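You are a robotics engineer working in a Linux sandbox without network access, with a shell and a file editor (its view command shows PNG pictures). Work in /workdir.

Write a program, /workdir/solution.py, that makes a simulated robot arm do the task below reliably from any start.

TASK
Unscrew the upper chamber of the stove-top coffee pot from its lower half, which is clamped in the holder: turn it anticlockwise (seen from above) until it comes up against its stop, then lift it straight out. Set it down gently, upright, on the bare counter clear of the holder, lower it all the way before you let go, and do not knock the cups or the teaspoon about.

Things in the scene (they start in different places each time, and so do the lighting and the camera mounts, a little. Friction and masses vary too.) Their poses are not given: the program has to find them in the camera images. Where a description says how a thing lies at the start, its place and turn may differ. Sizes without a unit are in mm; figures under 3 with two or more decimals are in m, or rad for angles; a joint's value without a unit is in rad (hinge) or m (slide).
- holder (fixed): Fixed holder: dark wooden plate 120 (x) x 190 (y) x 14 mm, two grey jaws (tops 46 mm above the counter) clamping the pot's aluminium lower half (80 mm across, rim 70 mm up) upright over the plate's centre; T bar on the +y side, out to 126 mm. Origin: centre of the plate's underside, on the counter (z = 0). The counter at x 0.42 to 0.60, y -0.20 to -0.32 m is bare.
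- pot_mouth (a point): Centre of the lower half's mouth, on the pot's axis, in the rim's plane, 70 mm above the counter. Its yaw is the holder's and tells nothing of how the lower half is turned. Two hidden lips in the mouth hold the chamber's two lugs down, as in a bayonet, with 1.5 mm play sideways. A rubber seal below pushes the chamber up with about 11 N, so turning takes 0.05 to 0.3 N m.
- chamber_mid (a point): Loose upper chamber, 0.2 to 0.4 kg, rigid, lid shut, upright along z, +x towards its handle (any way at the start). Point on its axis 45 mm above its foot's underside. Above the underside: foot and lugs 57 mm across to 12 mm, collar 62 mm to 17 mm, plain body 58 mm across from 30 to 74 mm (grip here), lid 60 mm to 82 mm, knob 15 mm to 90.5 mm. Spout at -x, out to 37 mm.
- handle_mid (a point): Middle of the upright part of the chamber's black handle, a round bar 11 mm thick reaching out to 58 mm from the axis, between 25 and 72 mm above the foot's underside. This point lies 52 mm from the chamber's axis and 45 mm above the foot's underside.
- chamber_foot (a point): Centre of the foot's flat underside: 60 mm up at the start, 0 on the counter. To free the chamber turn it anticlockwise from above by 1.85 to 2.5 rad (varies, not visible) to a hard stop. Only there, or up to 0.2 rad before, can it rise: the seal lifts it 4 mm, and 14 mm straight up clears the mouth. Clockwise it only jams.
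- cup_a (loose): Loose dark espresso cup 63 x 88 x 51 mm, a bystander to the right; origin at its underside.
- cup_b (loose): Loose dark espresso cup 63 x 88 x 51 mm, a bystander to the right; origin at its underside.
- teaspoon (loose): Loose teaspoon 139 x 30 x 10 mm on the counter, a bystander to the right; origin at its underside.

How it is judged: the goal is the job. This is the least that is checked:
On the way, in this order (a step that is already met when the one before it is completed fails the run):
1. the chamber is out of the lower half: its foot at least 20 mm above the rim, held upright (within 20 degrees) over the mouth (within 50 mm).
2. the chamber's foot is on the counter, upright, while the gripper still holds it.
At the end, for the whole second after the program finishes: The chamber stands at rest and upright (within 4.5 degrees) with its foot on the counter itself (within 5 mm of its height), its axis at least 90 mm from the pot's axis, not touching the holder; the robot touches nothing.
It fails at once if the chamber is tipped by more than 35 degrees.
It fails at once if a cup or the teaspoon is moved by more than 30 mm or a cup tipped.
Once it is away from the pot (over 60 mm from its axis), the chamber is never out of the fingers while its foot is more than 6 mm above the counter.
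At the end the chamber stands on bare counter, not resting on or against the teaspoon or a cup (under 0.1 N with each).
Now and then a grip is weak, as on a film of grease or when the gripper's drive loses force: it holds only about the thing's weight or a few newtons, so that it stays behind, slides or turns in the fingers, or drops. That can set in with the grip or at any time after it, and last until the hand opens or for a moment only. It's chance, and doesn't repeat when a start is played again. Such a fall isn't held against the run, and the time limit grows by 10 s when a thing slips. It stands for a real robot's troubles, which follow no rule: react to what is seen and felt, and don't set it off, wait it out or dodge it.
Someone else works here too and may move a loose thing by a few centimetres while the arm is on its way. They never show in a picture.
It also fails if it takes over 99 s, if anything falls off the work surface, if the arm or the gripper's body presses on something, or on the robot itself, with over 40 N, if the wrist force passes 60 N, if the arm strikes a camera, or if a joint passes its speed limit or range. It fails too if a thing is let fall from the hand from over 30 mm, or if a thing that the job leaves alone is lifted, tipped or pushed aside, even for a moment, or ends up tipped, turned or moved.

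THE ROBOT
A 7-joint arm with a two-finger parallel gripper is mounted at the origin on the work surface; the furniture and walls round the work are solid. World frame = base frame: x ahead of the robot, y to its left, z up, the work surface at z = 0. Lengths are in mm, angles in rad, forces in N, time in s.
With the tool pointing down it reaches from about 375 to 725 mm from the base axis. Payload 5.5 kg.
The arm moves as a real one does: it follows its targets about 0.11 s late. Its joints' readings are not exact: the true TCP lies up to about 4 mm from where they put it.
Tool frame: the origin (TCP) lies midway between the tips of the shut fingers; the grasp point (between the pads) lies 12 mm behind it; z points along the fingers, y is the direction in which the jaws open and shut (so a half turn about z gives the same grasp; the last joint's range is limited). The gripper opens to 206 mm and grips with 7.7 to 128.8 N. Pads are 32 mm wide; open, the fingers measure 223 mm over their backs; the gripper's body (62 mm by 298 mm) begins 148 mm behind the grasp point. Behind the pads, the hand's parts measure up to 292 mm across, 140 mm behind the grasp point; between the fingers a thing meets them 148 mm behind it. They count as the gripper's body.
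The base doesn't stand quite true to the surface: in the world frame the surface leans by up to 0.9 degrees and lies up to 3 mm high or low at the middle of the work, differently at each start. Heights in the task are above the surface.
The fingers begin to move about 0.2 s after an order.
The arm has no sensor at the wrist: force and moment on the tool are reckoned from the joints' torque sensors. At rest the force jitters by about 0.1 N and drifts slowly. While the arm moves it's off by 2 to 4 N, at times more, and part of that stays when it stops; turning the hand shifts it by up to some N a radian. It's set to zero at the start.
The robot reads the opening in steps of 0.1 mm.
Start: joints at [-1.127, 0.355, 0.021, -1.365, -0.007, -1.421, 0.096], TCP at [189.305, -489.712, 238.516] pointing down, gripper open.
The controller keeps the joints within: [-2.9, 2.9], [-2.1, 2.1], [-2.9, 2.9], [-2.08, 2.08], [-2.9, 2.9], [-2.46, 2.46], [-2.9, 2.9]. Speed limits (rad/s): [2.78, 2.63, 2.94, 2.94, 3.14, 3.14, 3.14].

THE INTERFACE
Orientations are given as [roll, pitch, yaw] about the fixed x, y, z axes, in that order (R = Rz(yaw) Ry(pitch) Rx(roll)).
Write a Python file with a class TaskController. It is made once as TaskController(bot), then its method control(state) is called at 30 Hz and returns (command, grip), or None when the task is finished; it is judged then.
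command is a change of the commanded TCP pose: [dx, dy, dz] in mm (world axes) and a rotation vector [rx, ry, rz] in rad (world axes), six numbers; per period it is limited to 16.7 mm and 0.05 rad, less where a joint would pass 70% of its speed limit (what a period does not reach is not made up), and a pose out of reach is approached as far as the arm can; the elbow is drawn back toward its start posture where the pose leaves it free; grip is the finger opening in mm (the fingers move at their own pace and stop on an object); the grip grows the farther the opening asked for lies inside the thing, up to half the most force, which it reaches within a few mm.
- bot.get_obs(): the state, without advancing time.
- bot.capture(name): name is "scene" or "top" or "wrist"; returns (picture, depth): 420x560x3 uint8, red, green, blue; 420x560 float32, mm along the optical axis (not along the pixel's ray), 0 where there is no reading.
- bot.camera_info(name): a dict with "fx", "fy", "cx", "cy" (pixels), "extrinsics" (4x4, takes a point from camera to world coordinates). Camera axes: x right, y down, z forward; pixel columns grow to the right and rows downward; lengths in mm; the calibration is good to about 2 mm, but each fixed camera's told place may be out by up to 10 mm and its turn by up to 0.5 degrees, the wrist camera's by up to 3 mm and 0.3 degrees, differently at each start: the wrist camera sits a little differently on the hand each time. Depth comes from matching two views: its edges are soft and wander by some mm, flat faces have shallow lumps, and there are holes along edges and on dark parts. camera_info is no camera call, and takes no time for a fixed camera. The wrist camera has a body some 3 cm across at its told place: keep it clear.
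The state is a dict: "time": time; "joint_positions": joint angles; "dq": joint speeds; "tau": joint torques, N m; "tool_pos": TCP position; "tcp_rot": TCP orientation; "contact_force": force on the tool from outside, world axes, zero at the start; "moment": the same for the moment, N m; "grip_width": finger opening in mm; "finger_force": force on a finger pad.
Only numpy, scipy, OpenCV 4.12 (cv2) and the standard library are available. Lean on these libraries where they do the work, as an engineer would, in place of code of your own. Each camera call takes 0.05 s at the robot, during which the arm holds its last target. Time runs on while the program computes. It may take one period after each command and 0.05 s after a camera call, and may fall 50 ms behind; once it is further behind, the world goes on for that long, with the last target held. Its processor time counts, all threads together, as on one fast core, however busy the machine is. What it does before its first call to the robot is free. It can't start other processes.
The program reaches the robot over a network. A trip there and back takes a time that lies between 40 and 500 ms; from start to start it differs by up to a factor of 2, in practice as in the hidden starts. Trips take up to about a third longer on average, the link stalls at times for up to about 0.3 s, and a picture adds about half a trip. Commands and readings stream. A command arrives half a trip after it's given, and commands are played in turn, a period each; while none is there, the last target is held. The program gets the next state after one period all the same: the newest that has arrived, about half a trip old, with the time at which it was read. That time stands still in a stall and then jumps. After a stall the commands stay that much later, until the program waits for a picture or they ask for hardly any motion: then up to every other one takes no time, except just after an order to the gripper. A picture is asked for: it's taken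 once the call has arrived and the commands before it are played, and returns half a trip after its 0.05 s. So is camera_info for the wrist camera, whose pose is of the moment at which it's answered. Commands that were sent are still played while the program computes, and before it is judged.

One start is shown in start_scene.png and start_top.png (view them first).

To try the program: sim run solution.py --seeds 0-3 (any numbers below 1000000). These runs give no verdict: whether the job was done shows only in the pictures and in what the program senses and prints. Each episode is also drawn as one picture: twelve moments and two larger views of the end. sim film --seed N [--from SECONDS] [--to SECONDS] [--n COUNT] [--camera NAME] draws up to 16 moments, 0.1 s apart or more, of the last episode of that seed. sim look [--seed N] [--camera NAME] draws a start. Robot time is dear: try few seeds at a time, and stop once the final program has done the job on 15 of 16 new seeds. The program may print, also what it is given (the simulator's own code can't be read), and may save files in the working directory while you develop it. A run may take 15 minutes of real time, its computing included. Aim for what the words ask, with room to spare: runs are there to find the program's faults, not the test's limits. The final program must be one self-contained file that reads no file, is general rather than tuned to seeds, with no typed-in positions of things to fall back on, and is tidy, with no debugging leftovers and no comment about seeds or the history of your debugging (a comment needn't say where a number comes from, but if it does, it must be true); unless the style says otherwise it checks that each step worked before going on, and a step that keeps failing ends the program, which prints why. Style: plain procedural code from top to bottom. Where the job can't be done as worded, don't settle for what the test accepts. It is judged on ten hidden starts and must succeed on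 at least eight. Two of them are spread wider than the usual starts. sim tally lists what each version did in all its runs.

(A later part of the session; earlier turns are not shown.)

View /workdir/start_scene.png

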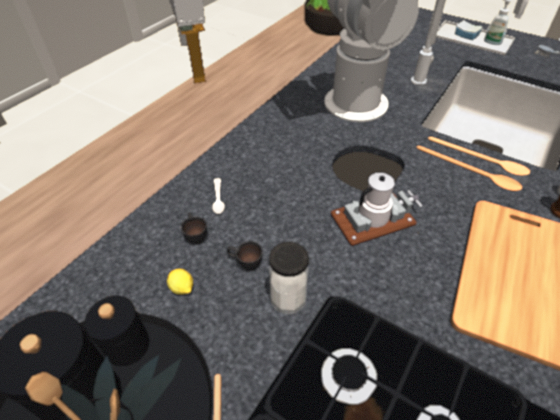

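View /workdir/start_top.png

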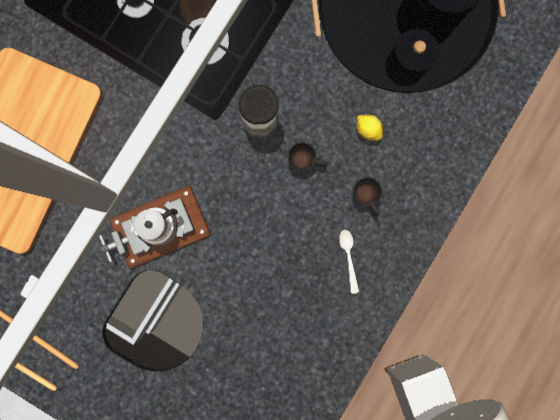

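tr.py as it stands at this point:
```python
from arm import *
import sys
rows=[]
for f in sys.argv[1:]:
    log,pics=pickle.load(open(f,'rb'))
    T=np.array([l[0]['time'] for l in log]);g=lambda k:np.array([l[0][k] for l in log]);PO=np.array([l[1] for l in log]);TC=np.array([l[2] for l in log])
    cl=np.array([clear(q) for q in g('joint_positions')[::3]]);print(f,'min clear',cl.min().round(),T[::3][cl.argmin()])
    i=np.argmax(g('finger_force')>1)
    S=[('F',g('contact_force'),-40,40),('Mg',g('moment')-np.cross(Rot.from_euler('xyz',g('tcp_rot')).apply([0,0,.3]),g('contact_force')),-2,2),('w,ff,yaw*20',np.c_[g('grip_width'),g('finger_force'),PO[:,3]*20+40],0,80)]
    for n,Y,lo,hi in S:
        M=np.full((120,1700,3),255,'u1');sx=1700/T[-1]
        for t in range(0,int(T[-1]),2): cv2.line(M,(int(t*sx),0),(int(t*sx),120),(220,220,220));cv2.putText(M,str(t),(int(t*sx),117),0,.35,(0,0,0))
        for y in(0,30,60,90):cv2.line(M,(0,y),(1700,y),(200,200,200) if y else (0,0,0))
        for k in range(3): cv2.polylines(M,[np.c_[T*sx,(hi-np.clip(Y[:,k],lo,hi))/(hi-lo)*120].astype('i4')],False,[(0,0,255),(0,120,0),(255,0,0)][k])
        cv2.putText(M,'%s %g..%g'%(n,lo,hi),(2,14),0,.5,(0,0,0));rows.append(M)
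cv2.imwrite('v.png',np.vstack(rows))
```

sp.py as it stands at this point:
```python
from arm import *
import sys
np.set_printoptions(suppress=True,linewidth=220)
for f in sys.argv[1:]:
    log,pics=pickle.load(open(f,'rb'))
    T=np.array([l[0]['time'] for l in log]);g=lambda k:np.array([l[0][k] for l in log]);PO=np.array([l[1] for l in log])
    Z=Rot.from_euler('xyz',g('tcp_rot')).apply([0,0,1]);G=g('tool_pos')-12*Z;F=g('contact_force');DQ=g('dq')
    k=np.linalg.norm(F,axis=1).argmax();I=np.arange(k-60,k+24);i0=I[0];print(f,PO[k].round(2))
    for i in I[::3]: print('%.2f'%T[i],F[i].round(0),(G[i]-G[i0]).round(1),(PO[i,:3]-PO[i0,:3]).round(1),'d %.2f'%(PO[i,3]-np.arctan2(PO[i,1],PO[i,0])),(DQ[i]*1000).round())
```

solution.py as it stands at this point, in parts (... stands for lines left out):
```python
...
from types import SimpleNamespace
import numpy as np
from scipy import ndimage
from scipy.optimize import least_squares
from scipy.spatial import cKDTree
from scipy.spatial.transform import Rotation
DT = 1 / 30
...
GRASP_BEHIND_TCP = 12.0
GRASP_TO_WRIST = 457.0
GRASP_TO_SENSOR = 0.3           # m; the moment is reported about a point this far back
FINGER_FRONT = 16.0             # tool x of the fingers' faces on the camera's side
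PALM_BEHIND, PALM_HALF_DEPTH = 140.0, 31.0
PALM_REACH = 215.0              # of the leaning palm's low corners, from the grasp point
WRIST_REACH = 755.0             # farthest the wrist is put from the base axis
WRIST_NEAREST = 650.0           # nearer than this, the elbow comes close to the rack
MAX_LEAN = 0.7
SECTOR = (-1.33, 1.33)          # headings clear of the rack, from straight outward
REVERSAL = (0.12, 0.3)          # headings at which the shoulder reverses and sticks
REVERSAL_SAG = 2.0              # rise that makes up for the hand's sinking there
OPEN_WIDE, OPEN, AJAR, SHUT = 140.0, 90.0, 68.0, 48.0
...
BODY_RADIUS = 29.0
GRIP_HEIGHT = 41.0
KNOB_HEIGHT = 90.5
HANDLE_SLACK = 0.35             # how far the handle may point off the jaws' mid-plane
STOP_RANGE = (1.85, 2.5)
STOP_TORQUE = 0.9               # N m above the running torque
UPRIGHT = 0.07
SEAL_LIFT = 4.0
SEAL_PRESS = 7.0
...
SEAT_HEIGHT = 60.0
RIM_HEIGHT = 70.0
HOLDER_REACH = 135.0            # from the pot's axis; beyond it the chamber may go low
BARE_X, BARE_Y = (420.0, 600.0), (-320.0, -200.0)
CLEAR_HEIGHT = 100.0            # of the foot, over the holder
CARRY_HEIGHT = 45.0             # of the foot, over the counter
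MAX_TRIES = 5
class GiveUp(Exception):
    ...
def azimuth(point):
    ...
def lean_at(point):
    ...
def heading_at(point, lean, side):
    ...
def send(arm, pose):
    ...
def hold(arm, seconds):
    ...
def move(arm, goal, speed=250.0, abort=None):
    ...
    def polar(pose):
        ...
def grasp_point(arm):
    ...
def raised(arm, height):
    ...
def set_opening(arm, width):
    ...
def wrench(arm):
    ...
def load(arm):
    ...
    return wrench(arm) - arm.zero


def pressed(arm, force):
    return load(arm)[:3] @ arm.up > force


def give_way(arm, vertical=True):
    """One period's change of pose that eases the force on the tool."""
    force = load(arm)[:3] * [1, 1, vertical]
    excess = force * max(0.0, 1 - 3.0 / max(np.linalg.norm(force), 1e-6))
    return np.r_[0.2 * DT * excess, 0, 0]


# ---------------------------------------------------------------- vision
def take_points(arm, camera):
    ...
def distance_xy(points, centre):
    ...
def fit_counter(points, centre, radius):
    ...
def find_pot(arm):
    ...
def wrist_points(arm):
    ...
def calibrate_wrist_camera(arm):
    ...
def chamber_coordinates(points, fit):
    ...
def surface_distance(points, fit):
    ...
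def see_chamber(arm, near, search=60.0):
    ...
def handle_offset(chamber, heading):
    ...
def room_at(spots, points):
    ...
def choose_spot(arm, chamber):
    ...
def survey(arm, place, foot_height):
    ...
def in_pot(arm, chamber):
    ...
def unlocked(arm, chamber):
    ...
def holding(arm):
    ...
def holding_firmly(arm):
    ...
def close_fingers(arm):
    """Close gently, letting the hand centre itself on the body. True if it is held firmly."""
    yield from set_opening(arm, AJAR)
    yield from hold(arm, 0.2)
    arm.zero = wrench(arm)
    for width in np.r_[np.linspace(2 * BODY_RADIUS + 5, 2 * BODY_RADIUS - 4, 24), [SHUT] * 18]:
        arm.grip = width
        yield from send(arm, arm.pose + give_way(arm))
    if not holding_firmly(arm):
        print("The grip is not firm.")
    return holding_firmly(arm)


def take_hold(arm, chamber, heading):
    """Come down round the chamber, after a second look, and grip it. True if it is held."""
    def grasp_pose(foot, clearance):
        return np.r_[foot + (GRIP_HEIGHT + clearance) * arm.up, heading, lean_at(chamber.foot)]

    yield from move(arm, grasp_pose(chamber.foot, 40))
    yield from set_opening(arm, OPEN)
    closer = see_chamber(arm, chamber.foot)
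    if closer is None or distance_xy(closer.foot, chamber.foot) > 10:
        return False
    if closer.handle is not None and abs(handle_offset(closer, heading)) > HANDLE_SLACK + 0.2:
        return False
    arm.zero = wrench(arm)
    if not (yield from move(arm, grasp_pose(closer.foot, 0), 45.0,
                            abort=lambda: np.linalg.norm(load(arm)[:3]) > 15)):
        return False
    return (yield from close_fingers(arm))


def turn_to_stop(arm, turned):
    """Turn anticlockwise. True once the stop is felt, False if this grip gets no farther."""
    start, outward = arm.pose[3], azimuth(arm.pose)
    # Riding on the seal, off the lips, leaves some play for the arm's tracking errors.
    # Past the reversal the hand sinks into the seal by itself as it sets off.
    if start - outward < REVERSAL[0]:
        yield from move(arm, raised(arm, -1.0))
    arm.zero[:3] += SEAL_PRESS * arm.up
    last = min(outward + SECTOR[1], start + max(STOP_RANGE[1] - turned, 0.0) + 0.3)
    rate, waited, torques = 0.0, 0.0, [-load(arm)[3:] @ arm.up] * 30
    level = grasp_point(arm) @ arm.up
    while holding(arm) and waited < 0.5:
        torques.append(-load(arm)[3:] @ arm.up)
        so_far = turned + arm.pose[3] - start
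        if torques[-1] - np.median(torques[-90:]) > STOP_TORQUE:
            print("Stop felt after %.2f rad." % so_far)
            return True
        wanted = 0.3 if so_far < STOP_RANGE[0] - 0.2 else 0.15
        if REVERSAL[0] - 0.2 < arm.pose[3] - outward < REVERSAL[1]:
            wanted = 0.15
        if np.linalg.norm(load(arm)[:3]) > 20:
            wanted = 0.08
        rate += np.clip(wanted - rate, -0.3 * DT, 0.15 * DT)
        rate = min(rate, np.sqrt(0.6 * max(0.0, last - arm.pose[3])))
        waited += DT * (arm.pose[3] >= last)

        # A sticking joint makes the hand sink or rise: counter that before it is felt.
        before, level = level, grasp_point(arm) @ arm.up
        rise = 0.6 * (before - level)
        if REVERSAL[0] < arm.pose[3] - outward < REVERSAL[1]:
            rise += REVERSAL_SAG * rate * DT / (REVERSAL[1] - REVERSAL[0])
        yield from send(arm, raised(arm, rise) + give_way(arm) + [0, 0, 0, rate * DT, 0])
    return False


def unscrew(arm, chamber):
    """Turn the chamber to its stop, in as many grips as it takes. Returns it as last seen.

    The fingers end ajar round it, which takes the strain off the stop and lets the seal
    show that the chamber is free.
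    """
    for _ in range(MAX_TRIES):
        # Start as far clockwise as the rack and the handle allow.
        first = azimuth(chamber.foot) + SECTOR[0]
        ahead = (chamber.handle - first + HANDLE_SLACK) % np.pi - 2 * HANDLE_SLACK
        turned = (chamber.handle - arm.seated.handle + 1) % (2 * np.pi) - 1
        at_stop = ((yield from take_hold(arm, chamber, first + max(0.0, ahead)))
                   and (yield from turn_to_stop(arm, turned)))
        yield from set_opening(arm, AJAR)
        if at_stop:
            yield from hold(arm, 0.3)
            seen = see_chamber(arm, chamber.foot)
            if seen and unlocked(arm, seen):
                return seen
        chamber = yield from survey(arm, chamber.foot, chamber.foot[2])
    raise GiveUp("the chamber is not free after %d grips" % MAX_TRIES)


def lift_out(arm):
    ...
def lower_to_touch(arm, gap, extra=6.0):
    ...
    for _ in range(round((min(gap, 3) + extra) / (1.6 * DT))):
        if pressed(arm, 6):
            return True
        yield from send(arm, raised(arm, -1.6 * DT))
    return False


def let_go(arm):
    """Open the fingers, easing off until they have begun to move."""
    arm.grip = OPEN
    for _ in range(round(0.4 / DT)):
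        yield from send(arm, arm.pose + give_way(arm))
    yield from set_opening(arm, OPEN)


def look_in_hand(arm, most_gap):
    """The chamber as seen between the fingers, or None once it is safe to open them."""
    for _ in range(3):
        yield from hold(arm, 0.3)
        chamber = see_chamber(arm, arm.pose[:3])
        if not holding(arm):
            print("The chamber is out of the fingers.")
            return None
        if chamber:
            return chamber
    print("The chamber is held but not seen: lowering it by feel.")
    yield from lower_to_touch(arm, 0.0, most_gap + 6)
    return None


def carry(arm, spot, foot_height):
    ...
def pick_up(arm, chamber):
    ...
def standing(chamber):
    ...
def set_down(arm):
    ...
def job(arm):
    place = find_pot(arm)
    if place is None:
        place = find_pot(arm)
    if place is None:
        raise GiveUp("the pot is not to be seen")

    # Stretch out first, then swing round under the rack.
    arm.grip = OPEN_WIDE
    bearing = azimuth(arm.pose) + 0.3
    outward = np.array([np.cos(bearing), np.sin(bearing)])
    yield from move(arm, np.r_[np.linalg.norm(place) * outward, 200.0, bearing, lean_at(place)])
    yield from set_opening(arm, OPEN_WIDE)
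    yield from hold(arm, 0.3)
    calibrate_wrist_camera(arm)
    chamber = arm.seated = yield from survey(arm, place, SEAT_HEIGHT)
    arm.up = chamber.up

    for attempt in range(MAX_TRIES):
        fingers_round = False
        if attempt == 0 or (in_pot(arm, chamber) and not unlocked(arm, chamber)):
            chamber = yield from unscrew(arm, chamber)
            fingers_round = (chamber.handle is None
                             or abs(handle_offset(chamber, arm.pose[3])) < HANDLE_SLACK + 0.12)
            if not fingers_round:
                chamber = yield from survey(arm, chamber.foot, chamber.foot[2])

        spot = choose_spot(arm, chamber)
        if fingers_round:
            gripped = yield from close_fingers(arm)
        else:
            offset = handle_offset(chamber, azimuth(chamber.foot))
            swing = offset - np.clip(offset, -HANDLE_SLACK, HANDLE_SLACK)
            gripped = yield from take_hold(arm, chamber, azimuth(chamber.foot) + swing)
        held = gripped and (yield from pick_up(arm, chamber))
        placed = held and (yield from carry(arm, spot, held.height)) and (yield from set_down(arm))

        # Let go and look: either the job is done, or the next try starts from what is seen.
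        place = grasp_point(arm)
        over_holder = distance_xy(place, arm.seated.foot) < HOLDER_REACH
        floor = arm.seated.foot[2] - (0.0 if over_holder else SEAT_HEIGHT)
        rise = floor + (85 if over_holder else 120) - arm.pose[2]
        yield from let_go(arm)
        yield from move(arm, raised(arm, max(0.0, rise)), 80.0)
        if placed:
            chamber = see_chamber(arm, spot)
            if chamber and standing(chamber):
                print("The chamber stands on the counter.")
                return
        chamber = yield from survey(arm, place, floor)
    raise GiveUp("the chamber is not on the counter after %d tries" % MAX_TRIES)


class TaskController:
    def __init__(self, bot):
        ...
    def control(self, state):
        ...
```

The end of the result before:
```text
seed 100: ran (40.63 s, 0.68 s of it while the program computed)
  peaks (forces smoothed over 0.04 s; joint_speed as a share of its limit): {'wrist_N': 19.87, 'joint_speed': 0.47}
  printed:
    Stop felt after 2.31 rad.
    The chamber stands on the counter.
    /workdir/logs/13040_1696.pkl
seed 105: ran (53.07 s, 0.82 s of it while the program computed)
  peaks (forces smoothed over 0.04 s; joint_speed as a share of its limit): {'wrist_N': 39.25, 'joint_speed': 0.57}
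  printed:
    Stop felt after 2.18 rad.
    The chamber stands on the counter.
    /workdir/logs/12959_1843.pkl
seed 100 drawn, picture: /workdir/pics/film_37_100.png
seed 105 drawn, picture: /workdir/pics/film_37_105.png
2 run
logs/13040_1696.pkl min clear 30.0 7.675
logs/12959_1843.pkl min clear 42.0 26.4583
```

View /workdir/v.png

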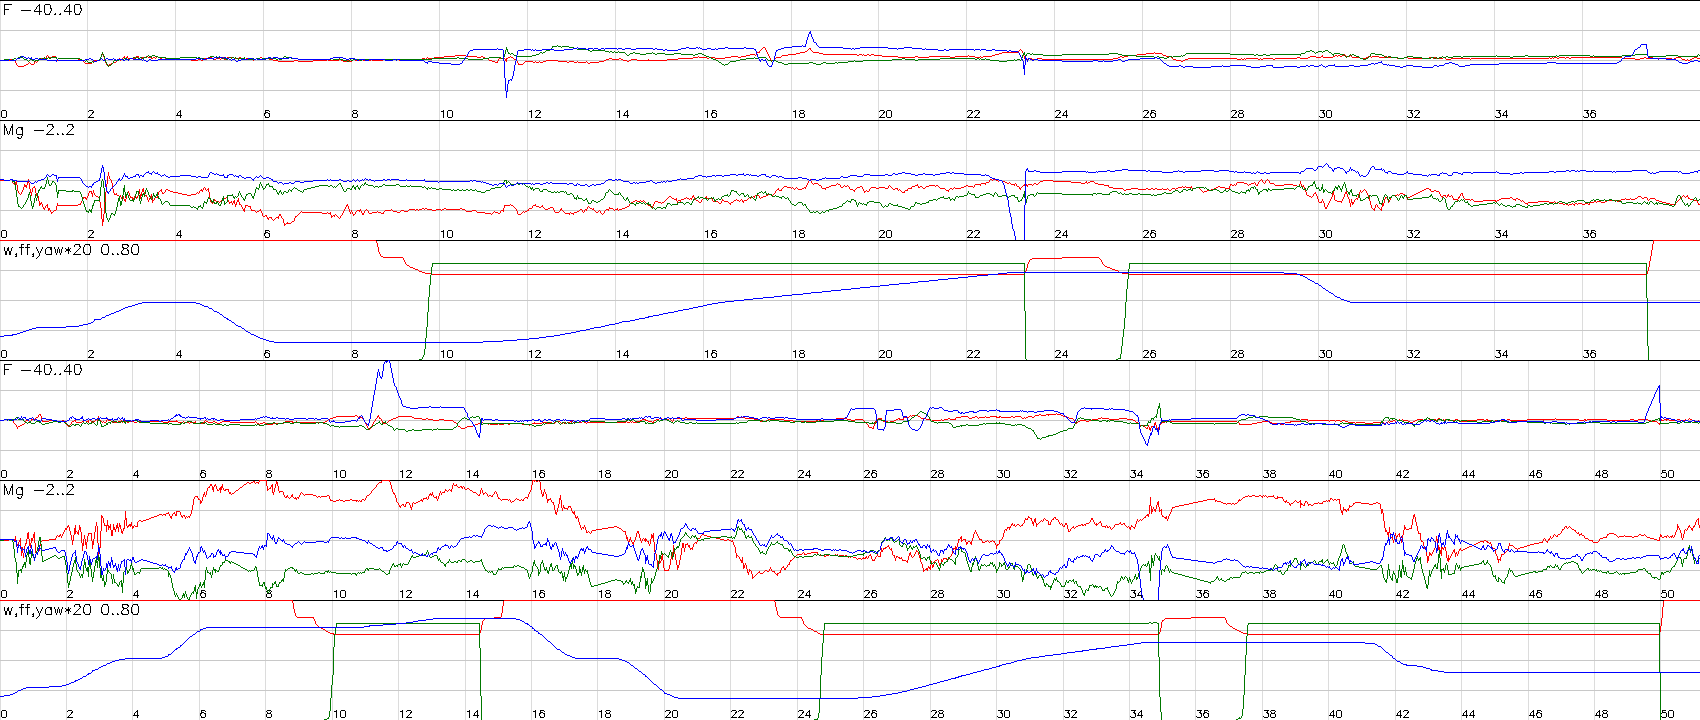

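```bash
cd /workdir; sim run solution.py --seeds 200-207 | grep -v printed:
```

```text
seed 200: ran (52.41 s, 0.69 s of it while the program computed)
  peaks (forces smoothed over 0.04 s; joint_speed as a share of its limit): {'wrist_N': 53.17, 'joint_speed': 0.57}
    Stop felt after 2.42 rad.
    The chamber stands on the counter.
seed 201: ran (50.8 s, 0.68 s of it while the program computed)
  peaks (forces smoothed over 0.04 s; joint_speed as a share of its limit): {'wrist_N': 20.38, 'joint_speed': 0.56}
    The grip is not firm.
    Stop felt after 2.18 rad.
    The chamber stands on the counter.
seed 202: ran (38.51 s, 0.47 s of it while the program computed)
  peaks (forces smoothed over 0.04 s; joint_speed as a share of its limit): {'wrist_N': 20.8, 'joint_speed': 0.32}
    Stop felt after 2.07 rad.
    The chamber stands on the counter.
seed 203: ran (52.98 s, 0.7 s of it while the program computed)
  peaks (forces smoothed over 0.04 s; joint_speed as a share of its limit): {'wrist_N': 23.01, 'joint_speed': 0.5}
    Stop felt after 2.42 rad.
    The chamber stands on the counter.
seed 204: ran (53.88 s, 0.85 s of it while the program computed)
  peaks (forces smoothed over 0.04 s; joint_speed as a share of its limit): {'wrist_N': 32.66, 'joint_speed': 0.58}
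    Stop felt after 2.51 rad.
    The chamber stands on the counter.
seed 205: ran (50.74 s, 0.69 s of it while the program computed)
  peaks (forces smoothed over 0.04 s; joint_speed as a share of its limit): {'wrist_N': 15.45, 'joint_speed': 0.55}
    Stop felt after 2.26 rad.
    The chamber stands on the counter.
seed 206: ran (54.7 s, 0.88 s of it while the program computed)
  peaks (forces smoothed over 0.04 s; joint_speed as a share of its limit): {'wrist_N': 12.19, 'joint_speed': 0.55}
    Stop felt after 1.86 rad.
    The chamber stands on the counter.
seed 207: ran (51.01 s, 0.88 s of it while the program computed)
  peaks (forces smoothed over 0.04 s; joint_speed as a share of its limit): {'wrist_N': 29.59, 'joint_speed': 0.27}
    Stop felt after 2.36 rad.
    The chamber stands on the counter.
seed 200 drawn, picture: /workdir/pics/film_45_200.png
seed 201 drawn, picture: /workdir/pics/film_45_201.png
seed 202 drawn, picture: /workdir/pics/film_45_202.png
seed 203 drawn, picture: /workdir/pics/film_45_203.png
seed 204 drawn, picture: /workdir/pics/film_45_204.png
seed 205 drawn, picture: /workdir/pics/film_45_205.png
seed 206 drawn, picture: /workdir/pics/film_45_206.png
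seed 207 drawn, picture: /workdir/pics/film_45_207.png
8 run
```

```bash
cd /workdir; sim run dev.py --seeds 200 | tee o.txt; python3 tr.py $(grep -o 'logs/.*pkl' o.txt); python3 sp.py $(grep -o 'logs/.*pkl' o.txt) logs/12959_1843.pkl
```

View /workdir/v.png

```text
seed 200: ran (52.68 s, 0.84 s of it while the program computed)
  peaks (forces smoothed over 0.04 s; joint_speed as a share of its limit): {'wrist_N': 54.42, 'joint_speed': 0.57}
  printed:
    Stop felt after 2.42 rad.
    The chamber stands on the counter.
    /workdir/logs/12633_1818.pkl
seed 200 drawn, picture: /workdir/pics/film_46_200.png
1 run
logs/12633_1818.pkl min clear 38.0 28.0833
logs/12633_1818.pkl [597.03 -23.67 100.99   1.29   0.35]
14.65 [-1. -4.  8.] [0. 0. 0.] [0. 0. 0.] d 1.12 [  61.  -73.  -49. -157.  -34.  144. -226.]
14.75 [-1. -4.  8.] [ 0. -0. -0.] [ 0. -0.  0.] d 1.15 [  60.  -73.  -49. -158.  -34.  146. -226.]
14.83 [-1. -4.  8.] [ 0. -0.  0.] [ 0. -0.  0.] d 1.18 [  61.  -73.  -50. -158.  -33.  147. -226.]
14.95 [-1. -4.  8.] [ 0. -0.  0.] [ 0. -0.  0.] d 1.21 [  60.  -75.  -50. -160.  -33.  149. -226.]
15.05 [-1. -4.  8.] [ 0. -0.  0.] [ 0. -0.  0.] d 1.24 [  59.  -74.  -50. -161.  -32.  153. -226.]
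15.07 [-1. -4.  8.] [ 0. -0.  0.] [ 0.  -0.1  0. ] d 1.26 [  60.  -74.  -51. -160.  -32.  151. -225.]
15.25 [ 2. -4.  7.] [-0.1 -0.1  0.1] [ 0.  -0.1 -0. ] d 1.28 [ 38. -47. -33. -95. -17.  82. -86.]
15.35 [-0. -6.  4.] [-0.1 -0.   0.3] [ 0.1 -0.1 -0.2] d 1.30 [  11.  -11.  -12.  -22.   -4.   28. -102.]
15.45 [-3. -3.  8.] [ 0.1 -0.1  0. ] [ 0.1 -0.1  0. ] d 1.31 [  41.  -42.  -45. -105.  -11.  113. -160.]
15.54 [-0. -2.  8.] [ 0.1 -0.1 -0.2] [ 0.1 -0.1  0.2] d 1.32 [  52.  -54.  -54. -120.  -14.  121. -156.]
15.65 [ 0. -3.  9.] [ 0.  -0.1 -0.1] [ 0.1 -0.1  0.1] d 1.33 [  48.  -41.  -52.  -88.   -6.   93. -137.]
15.75 [ 0. -3.  8.] [ 0.  -0.1  0. ] [ 0.1 -0.1  0. ] d 1.33 [  42.  -30.  -50.  -64.    0.   72. -118.]
15.83 [-1. -1.  8.] [ 0.1 -0.2  0.2] [ 0.1 -0.1 -0.1] d 1.33 [  41.  -23.  -47.  -49.    1.   59. -101.]
15.95 [-2.  1.  4.] [ 0.2 -0.3  0.3] [ 0.1 -0.1 -0.1] d 1.33 [ 38. -14. -45. -37.   2.  52. -77.]
16.05 [-3.  4. -8.] [ 0.4 -0.4  0.4] [ 0.1 -0.1 -0.2] d 1.33 [ 34. -14. -42. -35.  -1.  46. -49.]
16.14 [-2.  3. -9.] [ 0.4 -0.5  0.4] [ 0.1 -0.  -0.5] d 1.33 [ 30.  -0. -46.  -1.  23.  17. -28.]
16.26 [  1.   3. -18.] [ 0.3 -0.5  0.4] [ 0.1  0.  -0.8] d 1.33 [ 24.  -1. -49.  -0.  32.  22. -22.]
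16.34 [  4.   3. -23.] [ 0.3 -0.5  0.5] [ 0.1  0.1 -1.1] d 1.33 [ 25.  -0. -45.   0.  29.  17. -20.]
16.46 [  7.   1. -33.] [ 0.2 -0.5  0.5] [ 0.1  0.1 -1.1] d 1.33 [ 24.   1. -43.  -1.  26.  17. -17.]
16.55 [  8.  -0. -39.] [ 0.2 -0.5  0.6] [ 0.1  0.1 -1.1] d 1.33 [ 23.   1. -41.  -1.  27.  17. -15.]
16.63 [  9.  -2. -44.] [ 0.2 -0.4  0.6] [ 0.1  0.1 -1.1] d 1.33 [ 21.  -0. -40.  -1.  25.  16. -16.]
16.63 [  9.  -2. -44.] [ 0.2 -0.4  0.6] [ 0.1  0.1 -1.1] d 1.33 [ 21.  -0. -40.  -1.  25.  16. -16.]
16.84 [ 1. -0. -0.] [ 0.9 -1.2  1.8] [ 0.1  0.1 -1.1] d 1.33 [ 23.  -5. -57.  51.  -3.   1. -12.]
16.95 [ 1. -1.  0.] [ 3.4 -2.4  4. ] [ 0.1  0.1 -1.1] d 1.33 [ 21.   0. -39.  40.   0.  -0. -15.]
17.05 [ 1. -1.  0.] [ 3.5 -2.1  4.4] [ 0.1  0.1 -1.1] d 1.33 [ 21.  18. -26.  12.  36. -12. -15.]
17.15 [ 1. -1.  0.] [ 2.3 -1.6  3.2] [ 0.1  0.1 -1.1] d 1.33 [ 20.  25. -28.   3.  24.  -4. -14.]
17.23 [ 1. -1.  1.] [ 1.5 -1.5  2.4] [ 0.1  0.1 -1.1] d 1.33 [ 18.  20. -31.  10.  21.  -3. -14.]
17.35 [ 1. -1.  1.] [ 1.2 -1.6  1.9] [ 0.1  0.1 -1.1] d 1.33 [ 17.  10. -31.  12.  20.   1. -13.]
logs/12959_1843.pkl [599.11  31.71 101.98   1.19   0.34]
9.76 [-2. -2.  1.] [0. 0. 0.] [0. 0. 0.] d 1.03 [ 19.   7. -36.  12.  22.   3. -15.]
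9.87 [-0. -3.  1.] [ 0.2 -0.1  0.1] [0. 0. 0.] d 1.03 [ 17.   7. -35.  13.  18.   5. -16.]
9.96 [ 1. -4. -2.] [ 0.5 -0.3  0.1] [ 0. -0. -0.] d 1.03 [ 16.   8. -34.  12.  19.   8. -14.]
10.05 [ 2. -4. -1.] [ 0.5 -0.3  0.1] [ 0. -0. -0.] d 1.03 [ 16.   7. -32.  11.  20.   2. -14.]
10.13 [ 2. -4. -1.] [ 0.5 -0.3  0.1] [ 0. -0. -0.] d 1.03 [ 16.   7. -31.  10.  20.   2. -12.]
10.25 [ 3. -5. -2.] [ 0.5 -0.3  0.1] [ 0.1 -0.  -0. ] d 1.03 [ 15.   6. -29.  10.  18.   1. -12.]
10.34 [ 3. -4. -1.] [ 0.5 -0.3  0.1] [ 0.1 -0.1 -0.1] d 1.03 [ 14.   7. -29.   9.  18.   2. -13.]
10.43 [ 2. -4. -1.] [ 0.5 -0.3  0.1] [ 0.1 -0.1 -0.1] d 1.03 [ 13.   7. -27.  10.  17.   3. -12.]
10.55 [ 2. -4. -1.] [ 0.5 -0.3  0.1] [ 0.2 -0.1 -0.2] d 1.03 [ 12.   6. -26.  10.  17.   2. -11.]
10.67 [ 3. -5. -1.] [ 0.5 -0.3  0.1] [ 0.2 -0.1 -0.3] d 1.03 [  9.   4. -16.   6.   9.   0.  -8.]
10.74 [ 3. -5. -1.] [ 0.5 -0.3  0.1] [ 0.3 -0.2 -0.4] d 1.04 [  9.   5. -20.   8.  13.  -1. -10.]
10.86 [ 2. -4.  2.] [ 0.5 -0.3  0. ] [ 0.3 -0.2 -0.5] d 1.04 [ 13.   3. -24.   4.  14.   5. -20.]
10.97 [-1. -5. -0.] [ 0.6 -0.3  0.1] [ 0.4 -0.2 -0.6] d 1.05 [ 15.   1. -23.  -1.  12.  10. -34.]
11.06 [-5. -7. -3.] [ 0.7 -0.2  0.1] [ 0.4 -0.3 -0.7] d 1.06 [ 15.  -0. -22.  -2.  10.  12. -43.]
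11.12 [-7. -6. -1.] [ 0.8 -0.   0.1] [ 0.3 -0.3 -0.9] d 1.07 [ 17.  -1. -21.  -6.   5.  19. -48.]
11.12 [-7. -6. -1.] [ 0.8 -0.   0.1] [ 0.2 -0.4 -1. ] d 1.08 [ 17.  -1. -21.  -6.   5.  19. -48.]
11.12 [-7. -6. -1.] [ 0.8 -0.   0.1] [ 0.2 -0.4 -1.1] d 1.09 [ 17.  -1. -21.  -6.   5.  19. -48.]
11.46 [ 1. -2. 28.] [ 1.1  0.2 -1.7] [ 0.2 -0.4  0.1] d 1.11 [ 4.  0. -4. -1. -0.  2. -9.]
11.56 [-2. -2. 36.] [ 1.1  0.2 -1.7] [ 0.2 -0.4  0.5] d 1.12 [ 10.  -6. -12. -16.   0.  18. -53.]
11.64 [-2. -3. 39.] [ 1.1  0.2 -1.7] [ 0.2 -0.4  1.1] d 1.13 [ 22. -25. -26. -54.   1.  54. -79.]
11.72 [-0. -4. 41.] [ 1.1  0.2 -1.8] [ 0.2 -0.5  1.7] d 1.13 [ 26. -35. -29. -71.  -1.  69. -94.]
11.83 [ 1. -6. 27.] [ 1.   0.3 -1.7] [ 0.2 -0.5  2.2] d 1.14 [  25.  -37.  -18.  -73.   -8.   66. -112.]
11.95 [ 2. -6. 21.] [ 0.8  0.5 -1.7] [ 0.3 -0.6  2.5] d 1.15 [ 24. -32. -16. -66. -10.  58. -98.]
12.06 [ 2. -6. 14.] [ 0.6  0.8 -1.7] [ 0.3 -0.6  2.7] d 1.16 [ 23. -24. -19. -48.  -1.  45. -78.]
12.16 [ 2. -7.  9.] [ 0.5  1.  -1.7] [ 0.4 -0.7  2.7] d 1.17 [ 20. -18. -18. -35.  -1.  32. -70.]
12.24 [ 2. -8.  9.] [ 0.4  1.1 -1.4] [ 0.4 -0.7  2.6] d 1.19 [ 19. -20. -21. -31.   0.  28. -68.]
12.35 [ 2. -7.  8.] [ 0.3  1.1 -1. ] [ 0.5 -0.8  2.3] d 1.20 [ 19. -21. -20. -34.  -1.  32. -71.]
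12.45 [ 2. -7.  8.] [ 0.3  1.1 -0.7] [ 0.5 -0.8  2.2] d 1.22 [ 21. -23. -19. -44.  -6.  44. -77.]
```

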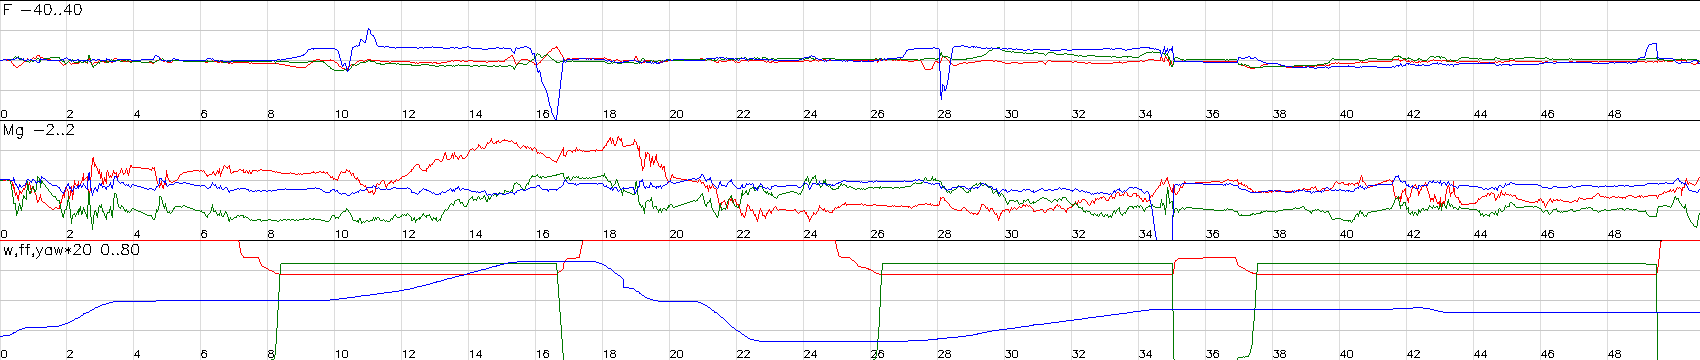

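```bash
cd /workdir; cat > ed.py <<'E'
s=open('solution.py').read()
def rep(a,b):
    global s
    assert s.count(a)==1,a
    s=s.replace(a,b)
rep('''def give_way(arm, vertical=True):
    """One period's change of pose that eases the force on the tool."""
    force = load(arm)[:3] * [1, 1, vertical]''','''def give_way(arm, press=0.0, vertical=True):
    """One period's change of pose that eases the force on the tool, down to a wanted press."""
    force = (load(arm)[:3] - press * arm.up) * [1, 1, vertical]''')
rep("""    if start - outward < REVERSAL[0]:
        yield from move(arm, raised(arm, -1.0))
    arm.zero[:3] += SEAL_PRESS * arm.up
""","""    press_from = start + 0.15
    if start - outward < REVERSAL[0]:
        press_from = start
        yield from move(arm, raised(arm, -1.0))
""")
rep("rate, waited, torques = 0.0, 0.0, [","rate, torques = 0.0, [")
rep("while holding(arm) and waited < 0.5:","while holding(arm) and arm.pose[3] < last:")
rep("""        rate = min(rate, np.sqrt(0.6 * max(0.0, last - arm.pose[3])))
        waited += DT * (arm.pose[3] >= last)
""","")
rep("""        if np.linalg.norm(load(arm)[:3]) > 20:""","""        if arm.pose[3] > last - 0.15:
            wanted = 0.15
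        if np.linalg.norm(load(arm)[:3]) > 25:""")
rep("""        yield from send(arm, raised(arm, rise) + give_way(arm) + [0, 0, 0, rate * DT, 0])""","""        press = SEAL_PRESS if arm.pose[3] >= press_from else 0.0
        yield from send(arm, raised(arm, rise) + give_way(arm, press) + [0, 0, 0, rate * DT, 0])""")
rep("""        wanted = 0.3 if so_far < STOP_RANGE[0] - 0.2 else 0.15
        if REVERSAL[0] - 0.2 < arm.pose[3] - outward < REVERSAL[1]:
            wanted = 0.15
        if arm.pose[3] > last - 0.15:
            wanted = 0.15
""","""        careful = (so_far > STOP_RANGE[0] - 0.2 or arm.pose[3] > last - 0.15
                   or REVERSAL[0] - 0.2 < arm.pose[3] - outward < REVERSAL[1])
        wanted = 0.15 if careful else 0.3
""")
a=s.index("def let_go");b=s.index("def look_in_hand")
s=s[:a]+s[b:]
rep("def take_hold(",'''def let_go(arm, width):
    """Open the fingers, giving way until they have begun to move."""
    arm.grip = width
    for _ in range(round(0.4 / DT)):
        yield from send(arm, arm.pose + give_way(arm))
    yield from set_opening(arm, width)


def take_hold(''')
rep("yield from let_go(arm)\n","yield from let_go(arm, OPEN)\n")
rep("""        yield from set_opening(arm, AJAR)
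        if at_stop:""","""        yield from let_go(arm, max(arm.grip, AJAR))
        if at_stop:""")
open('solution.py','w').write(s)
E
python3 ed.py; cat solution.py tail.py > dev.py; sim run dev.py --seeds 200,105,204,207 | tee o.txt; python3 tr.py $(grep -o 'logs/.*pkl' o.txt)
```

View /workdir/v.png

```text
seed 200: stopped at 16.03 s: the force at the wrist passed 60 N (16.03 s, 0.12 s of it while the program computed)
  peaks (forces smoothed over 0.04 s; joint_speed as a share of its limit): {'wrist_N': 60.62, 'joint_speed': 0.57}
seed 105: ran (52.17 s, 0.85 s of it while the program computed)
  peaks (forces smoothed over 0.04 s; joint_speed as a share of its limit): {'wrist_N': 30.25, 'joint_speed': 0.57}
  printed:
    Stop felt after 2.13 rad.
    The chamber stands on the counter.
    /workdir/logs/12959_1843.pkl
seed 204: ran (74.22 s, 1.23 s of it while the program computed)
  peaks (forces smoothed over 0.04 s; joint_speed as a share of its limit): {'wrist_N': 24.22, 'joint_speed': 0.54}
  printed:
    The grip is not firm.
    The grip is not firm.
    Stop felt after 2.55 rad.
    The chamber stands on the counter.
    /workdir/logs/12869_1621.pkl
seed 207: ran (48.73 s, 0.78 s of it while the program computed)
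  peaks (forces smoothed over 0.04 s; joint_speed as a share of its limit): {'wrist_N': 24.48, 'joint_speed': 0.27}
  printed:
    Stop felt after 2.14 rad.
    The chamber stands on the counter.
    /workdir/logs/12802_1758.pkl
seed 105 drawn, picture: /workdir/pics/film_50_105.png
seed 200 drawn, picture: /workdir/pics/film_50_200.png
seed 204 drawn, picture: /workdir/pics/film_50_204.png
seed 207 drawn, picture: /workdir/pics/film_50_207.png
4 run
logs/12959_1843.pkl min clear 42.0 25.7
logs/12869_1621.pkl min clear 33.0 47.7417
logs/12802_1758.pkl min clear 35.0 25.325
```

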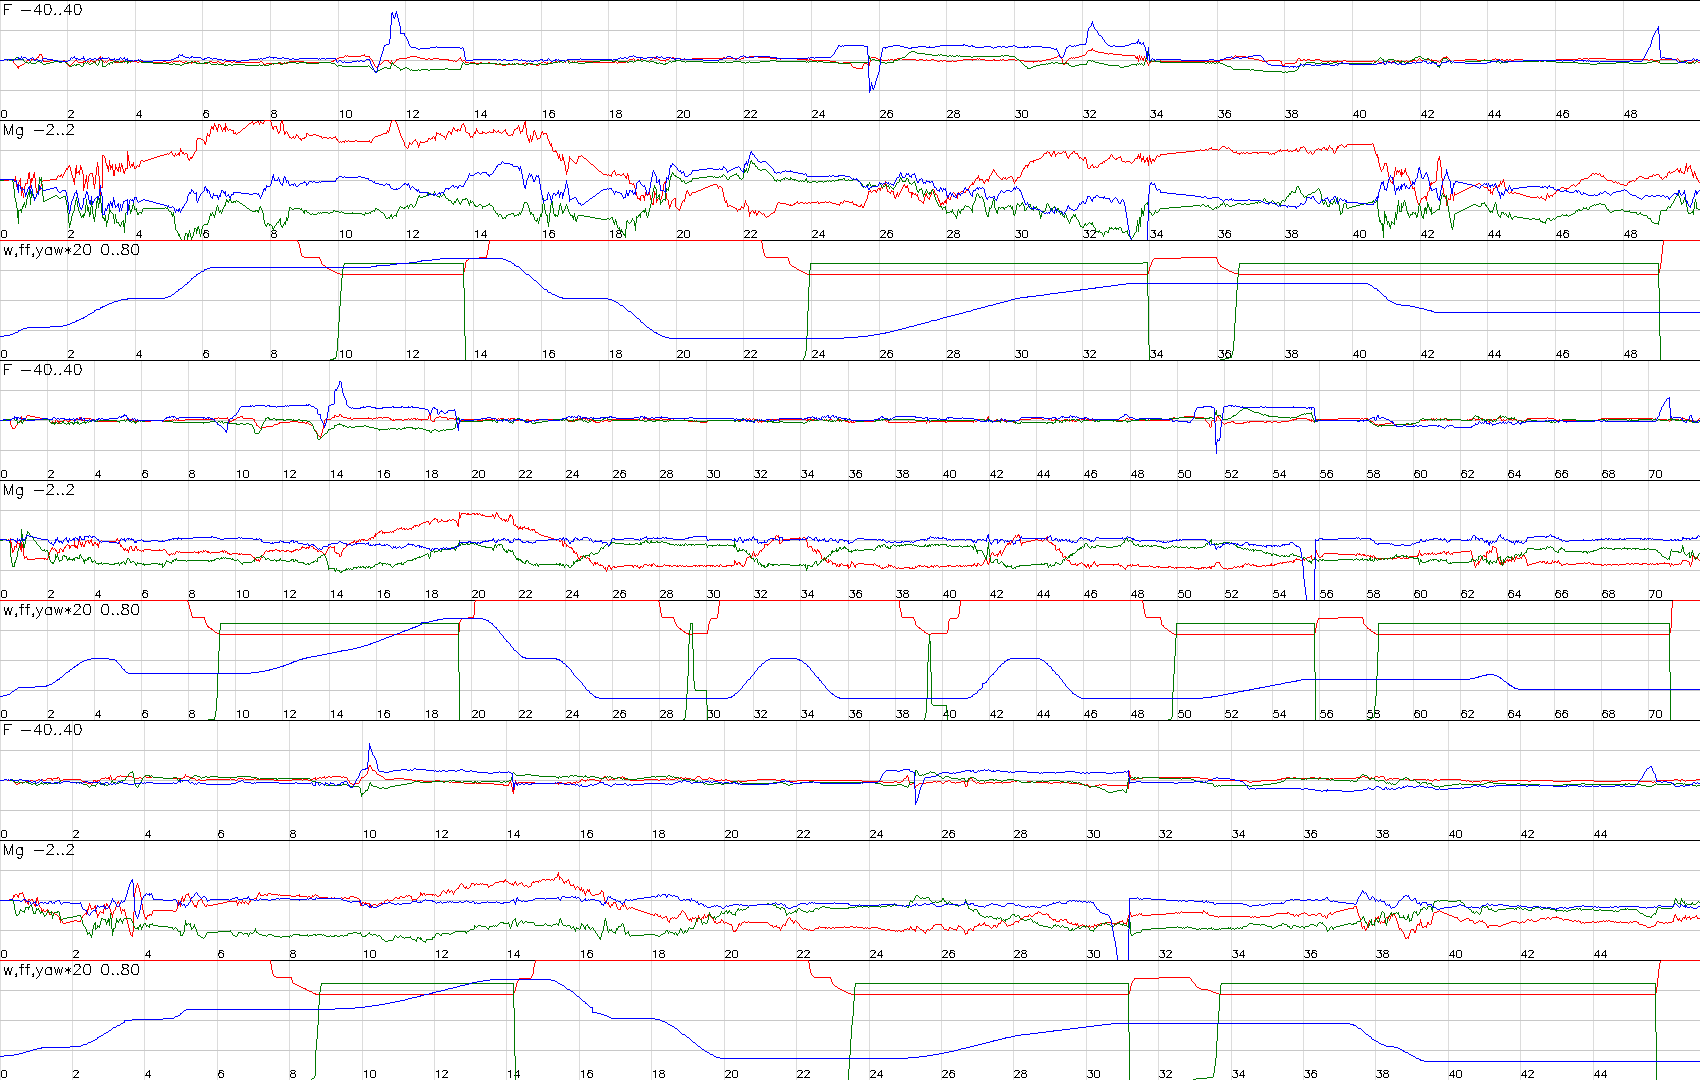

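```bash
cd /workdir; cat > tail.py <<'E'

import pickle as _pk
_TC=TaskController
class TaskController(_TC):
    def __init__(s,bot):
        super().__init__(bot);s.nm='/workdir/logs/%d_%d.stream'%tuple(bot.camera_info('scene')['extrinsics'][:2,3]*[10,-10]);s.f=open(s.nm,'wb');print(s.nm)
    def control(s,st):
        r=super().control(st)
        _pk.dump((dict(st),s.arm.pose.copy(),s.arm.tcp.copy(),s.arm.grip),s.f);s.f.flush()
        return r
E
cat >> lib.py <<'E'
def rd(f):
    h=open(f,'rb');L=[]
    try:
        while 1:L.append(pickle.load(h))
    except Exception: return L,None
E
sed -i "s/pickle.load(open(f,'rb'))/rd(f)/" tr.py sp.py; sed -i 's/np.arange(k-60,k+24)/np.arange(k-50,min(k+20,len(T)))/; s/I\[::3\]/I[::2]/; s/(DQ\[i\]\*1000).round())/(DQ[i]*1000).round(),log[i][3],log[i][0]["finger_force"])/' sp.py
cat solution.py tail.py > dev.py; sim run dev.py --seeds 200 | tee o.txt; python3 sp.py logs/12633_1818.stream
```

```text
seed 200: ran (51.23 s, 0.8 s of it while the program computed)
  peaks (forces smoothed over 0.04 s; joint_speed as a share of its limit): {'wrist_N': 20.24, 'joint_speed': 0.57}
  printed:
    /workdir/logs/12633_1818.stream
    Stop felt after 2.43 rad.
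    The chamber stands on the counter.
seed 200 drawn, picture: /workdir/pics/film_51_200.png
1 run
logs/12633_1818.stream [596.8  -21.47  99.06  -1.29   0.35]
25.69 [ 2.  2. -1.] [0. 0. 0.] [0. 0. 0.] d -1.33 [-3.  0.  5. -2. -3.  0.  6.] 48.0 64.3984418790933
25.76 [ 2.  2. -0.] [ 0.  0. -0.] [ 0.  0. -0.] d -1.33 [ -8.  -3.  19.  -6. -13.   3.   9.] 48.0 64.39890062125414
25.82 [ 2.  1. -0.] [ 0.  0. -0.] [ 0.  0. -0.] d -1.33 [-13.  -6.  25.  -9. -16.   4.  10.] 48.0 64.39886302339801
25.89 [ 2.  1. -1.] [-0.  0. -0.] [ 0.  0. -0.] d -1.33 [-14.  -6.  25.  -9. -14.   3.   9.] 48.0 64.39857013825531
25.95 [ 3.  1. -1.] [0. 0. 0.] [ 0.   0.  -0.1] d -1.33 [-14.  -4.  23.  -8. -12.   4.   8.] 48.0 64.39857544673941
26.02 [ 3.  2. -1.] [-0.  0. -0.] [ 0.   0.  -0.3] d -1.33 [-13.  -4.  20.  -7. -12.   4.   7.] 48.0 64.39825512952666
26.08 [ 3.  2. -1.] [-0.  0.  0.] [ 0.   0.  -0.5] d -1.33 [-11.  -4.  20.  -6. -12.   2.   9.] 48.0 64.39832495743758
26.16 [ 3.  2. -1.] [-0.  0. -0.] [ 0.   0.  -0.7] d -1.33 [-11.  -4.  19.  -6. -13.   2.   9.] 48.0 64.39758044896735
26.23 [ 3.  2. -0.] [-0.  0. -0.] [ 0.   0.  -0.8] d -1.33 [-11.  -4.  19.  -6. -11.   3.   8.] 48.0 64.39803415216375
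26.30 [3. 2. 2.] [-0.  0. -0.] [ 0.  0. -1.] d -1.33 [-11.  -3.  19.  -6. -11.   3.   7.] 48.0 64.3984608941173
26.36 [3. 2. 4.] [-0.  0. -0.] [ 0.  0. -1.] d -1.33 [-10.  -4.  18.  -6. -10.   3.   7.] 48.0 64.39816217405678
26.43 [2. 1. 7.] [-0.  -0.  -0.1] [ 0.  0. -1.] d -1.33 [-10.  -3.  16.  -8.  -9.   5.   5.] 48.0 64.39697011075623
26.50 [2. 2. 8.] [-0.  -0.  -0.1] [ 0.  0. -1.] d -1.33 [-10.  -2.  16.  -9.  -9.   8.   6.] 48.0 64.39880149526289
26.55 [2. 2. 8.] [-0.  -0.  -0.2] [ 0.   0.  -0.9] d -1.33 [ -9.  -2.  16.  -8. -10.   8.   5.] 48.0 64.39909524555333
26.63 [2. 2. 8.] [-0.  -0.  -0.4] [ 0.   0.  -0.8] d -1.32 [ -9.  -1.  16.  -7. -10.   6.   6.] 48.0 64.39831106432393
26.68 [2. 1. 8.] [-0.  -0.  -0.5] [ 0.   0.  -0.7] d -1.32 [-9. -2. 16. -7. -9.  5.  5.] 48.0 64.39861267270317
26.75 [3. 1. 8.] [-0.   0.  -0.6] [ 0.   0.  -0.7] d -1.32 [ -9.  -1.  17.  -2. -11.   0.   2.] 48.0 64.39838558730116
26.82 [1. 2. 8.] [-0.  -0.  -0.6] [ 0.   0.  -0.7] d -1.31 [ -9.   0.  19.  -1. -15.  -1.   0.] 48.0 64.39936289412799
26.89 [-2.  2.  8.] [ 0.  -0.  -0.7] [ 0.   0.  -0.7] d -1.31 [ -9.   0.  22.  -1. -18.   0.   0.] 48.0 64.40289307484363
26.96 [-5.  3.  8.] [ 0.1 -0.  -0.7] [ 0.   0.  -0.6] d -1.30 [ -8.  -0.  24.  -0. -22.  -1.   1.] 48.0 64.40630141310976
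27.02 [-6.  3.  8.] [ 0.1 -0.1 -0.8] [-0.   0.  -0.6] d -1.30 [ -8.   0.  27.   0. -25.  -1.  -0.] 48.0 64.40962667562417
27.09 [-5.  3.  8.] [ 0.2 -0.1 -0.8] [-0.   0.  -0.6] d -1.29 [ -8.  -1.  30.   1. -28. -10. -30.] 48.0 64.4092300218108
27.14 [-1.  2.  8.] [ 0.2 -0.  -0.8] [-0.   0.  -0.6] d -1.28 [ -8.  -0.  32.  -0. -30.  -6. -37.] 48.0 64.40453107844007
27.23 [1. 2. 8.] [ 0.1 -0.  -0.8] [-0.   0.  -0.6] d -1.27 [ -9.  -0.  35.  15. -34. -26. -42.] 48.0 64.40161294918653
27.29 [1. 2. 7.] [ 0.  -0.  -0.3] [-0.   0.  -0.9] d -1.26 [ -8.  -1.  37.  33. -37. -47. -48.] 48.0 64.40366121916213
27.36 [  1.   6. -27.] [ 0.  -0.1  0.2] [-0.   0.1 -1.3] d -1.25 [ -5.  10.  41.  26. -49. -33. -60.] 48.0 64.41365463386035
27.43 [  5.   2. -15.] [-0.1 -0.1  0.1] [ 0.   0.1 -1.6] d -1.24 [ -5.  30.  42.  54. -49. -61. -76.] 48.0 64.41237715835086
27.49 [  4.   3. -19.] [-0.1 -0.1  0.1] [ 0.1  0.1 -1.9] d -1.23 [ -7.  45.  42.  80. -48. -84. -73.] 48.0 64.41030872729243
27.54 [  3.   2. -14.] [-0.1 -0.2  0.1] [ 0.1  0.2 -2.2] d -1.22 [ -8.  50.  44.  86. -48. -89. -81.] 48.0 64.40761079203185
27.62 [-0.  1. -2.] [-0.1 -0.2  0. ] [ 0.1  0.2 -2.4] d -1.21 [ -8.  46.  46.  80. -51. -82. -88.] 48.0 64.40448575567416
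27.69 [-2.  1.  7.] [-0.1 -0.2 -0.1] [ 0.1  0.2 -2.4] d -1.19 [ -6.  43.  48.  73. -55. -74. -94.] 48.0 64.40207552229424
27.75 [-2.  1.  7.] [ 0.  -0.2 -0.2] [ 0.1  0.2 -2.3] d -1.18 [ -3.  42.  52.  66. -62. -65. -95.] 48.0 64.4018507160662
27.82 [-2.  1.  8.] [ 0.1 -0.2 -0.6] [ 0.1  0.2 -2. ] d -1.17 [  -2.   44.   53.   65.  -67.  -64. -102.] 48.0 64.40059870072616
27.89 [-1.  1.  8.] [ 0.1 -0.2 -0.9] [ 0.1  0.2 -1.8] d -1.15 [  -1.   45.   55.   72.  -70.  -73. -109.] 48.0 64.4003360770489
27.96 [-1.  1.  9.] [ 0.1 -0.2 -1.2] [ 0.1  0.2 -1.7] d -1.13 [   0.   46.   57.   78.  -72.  -82. -114.] 48.0 64.40024266366265
```

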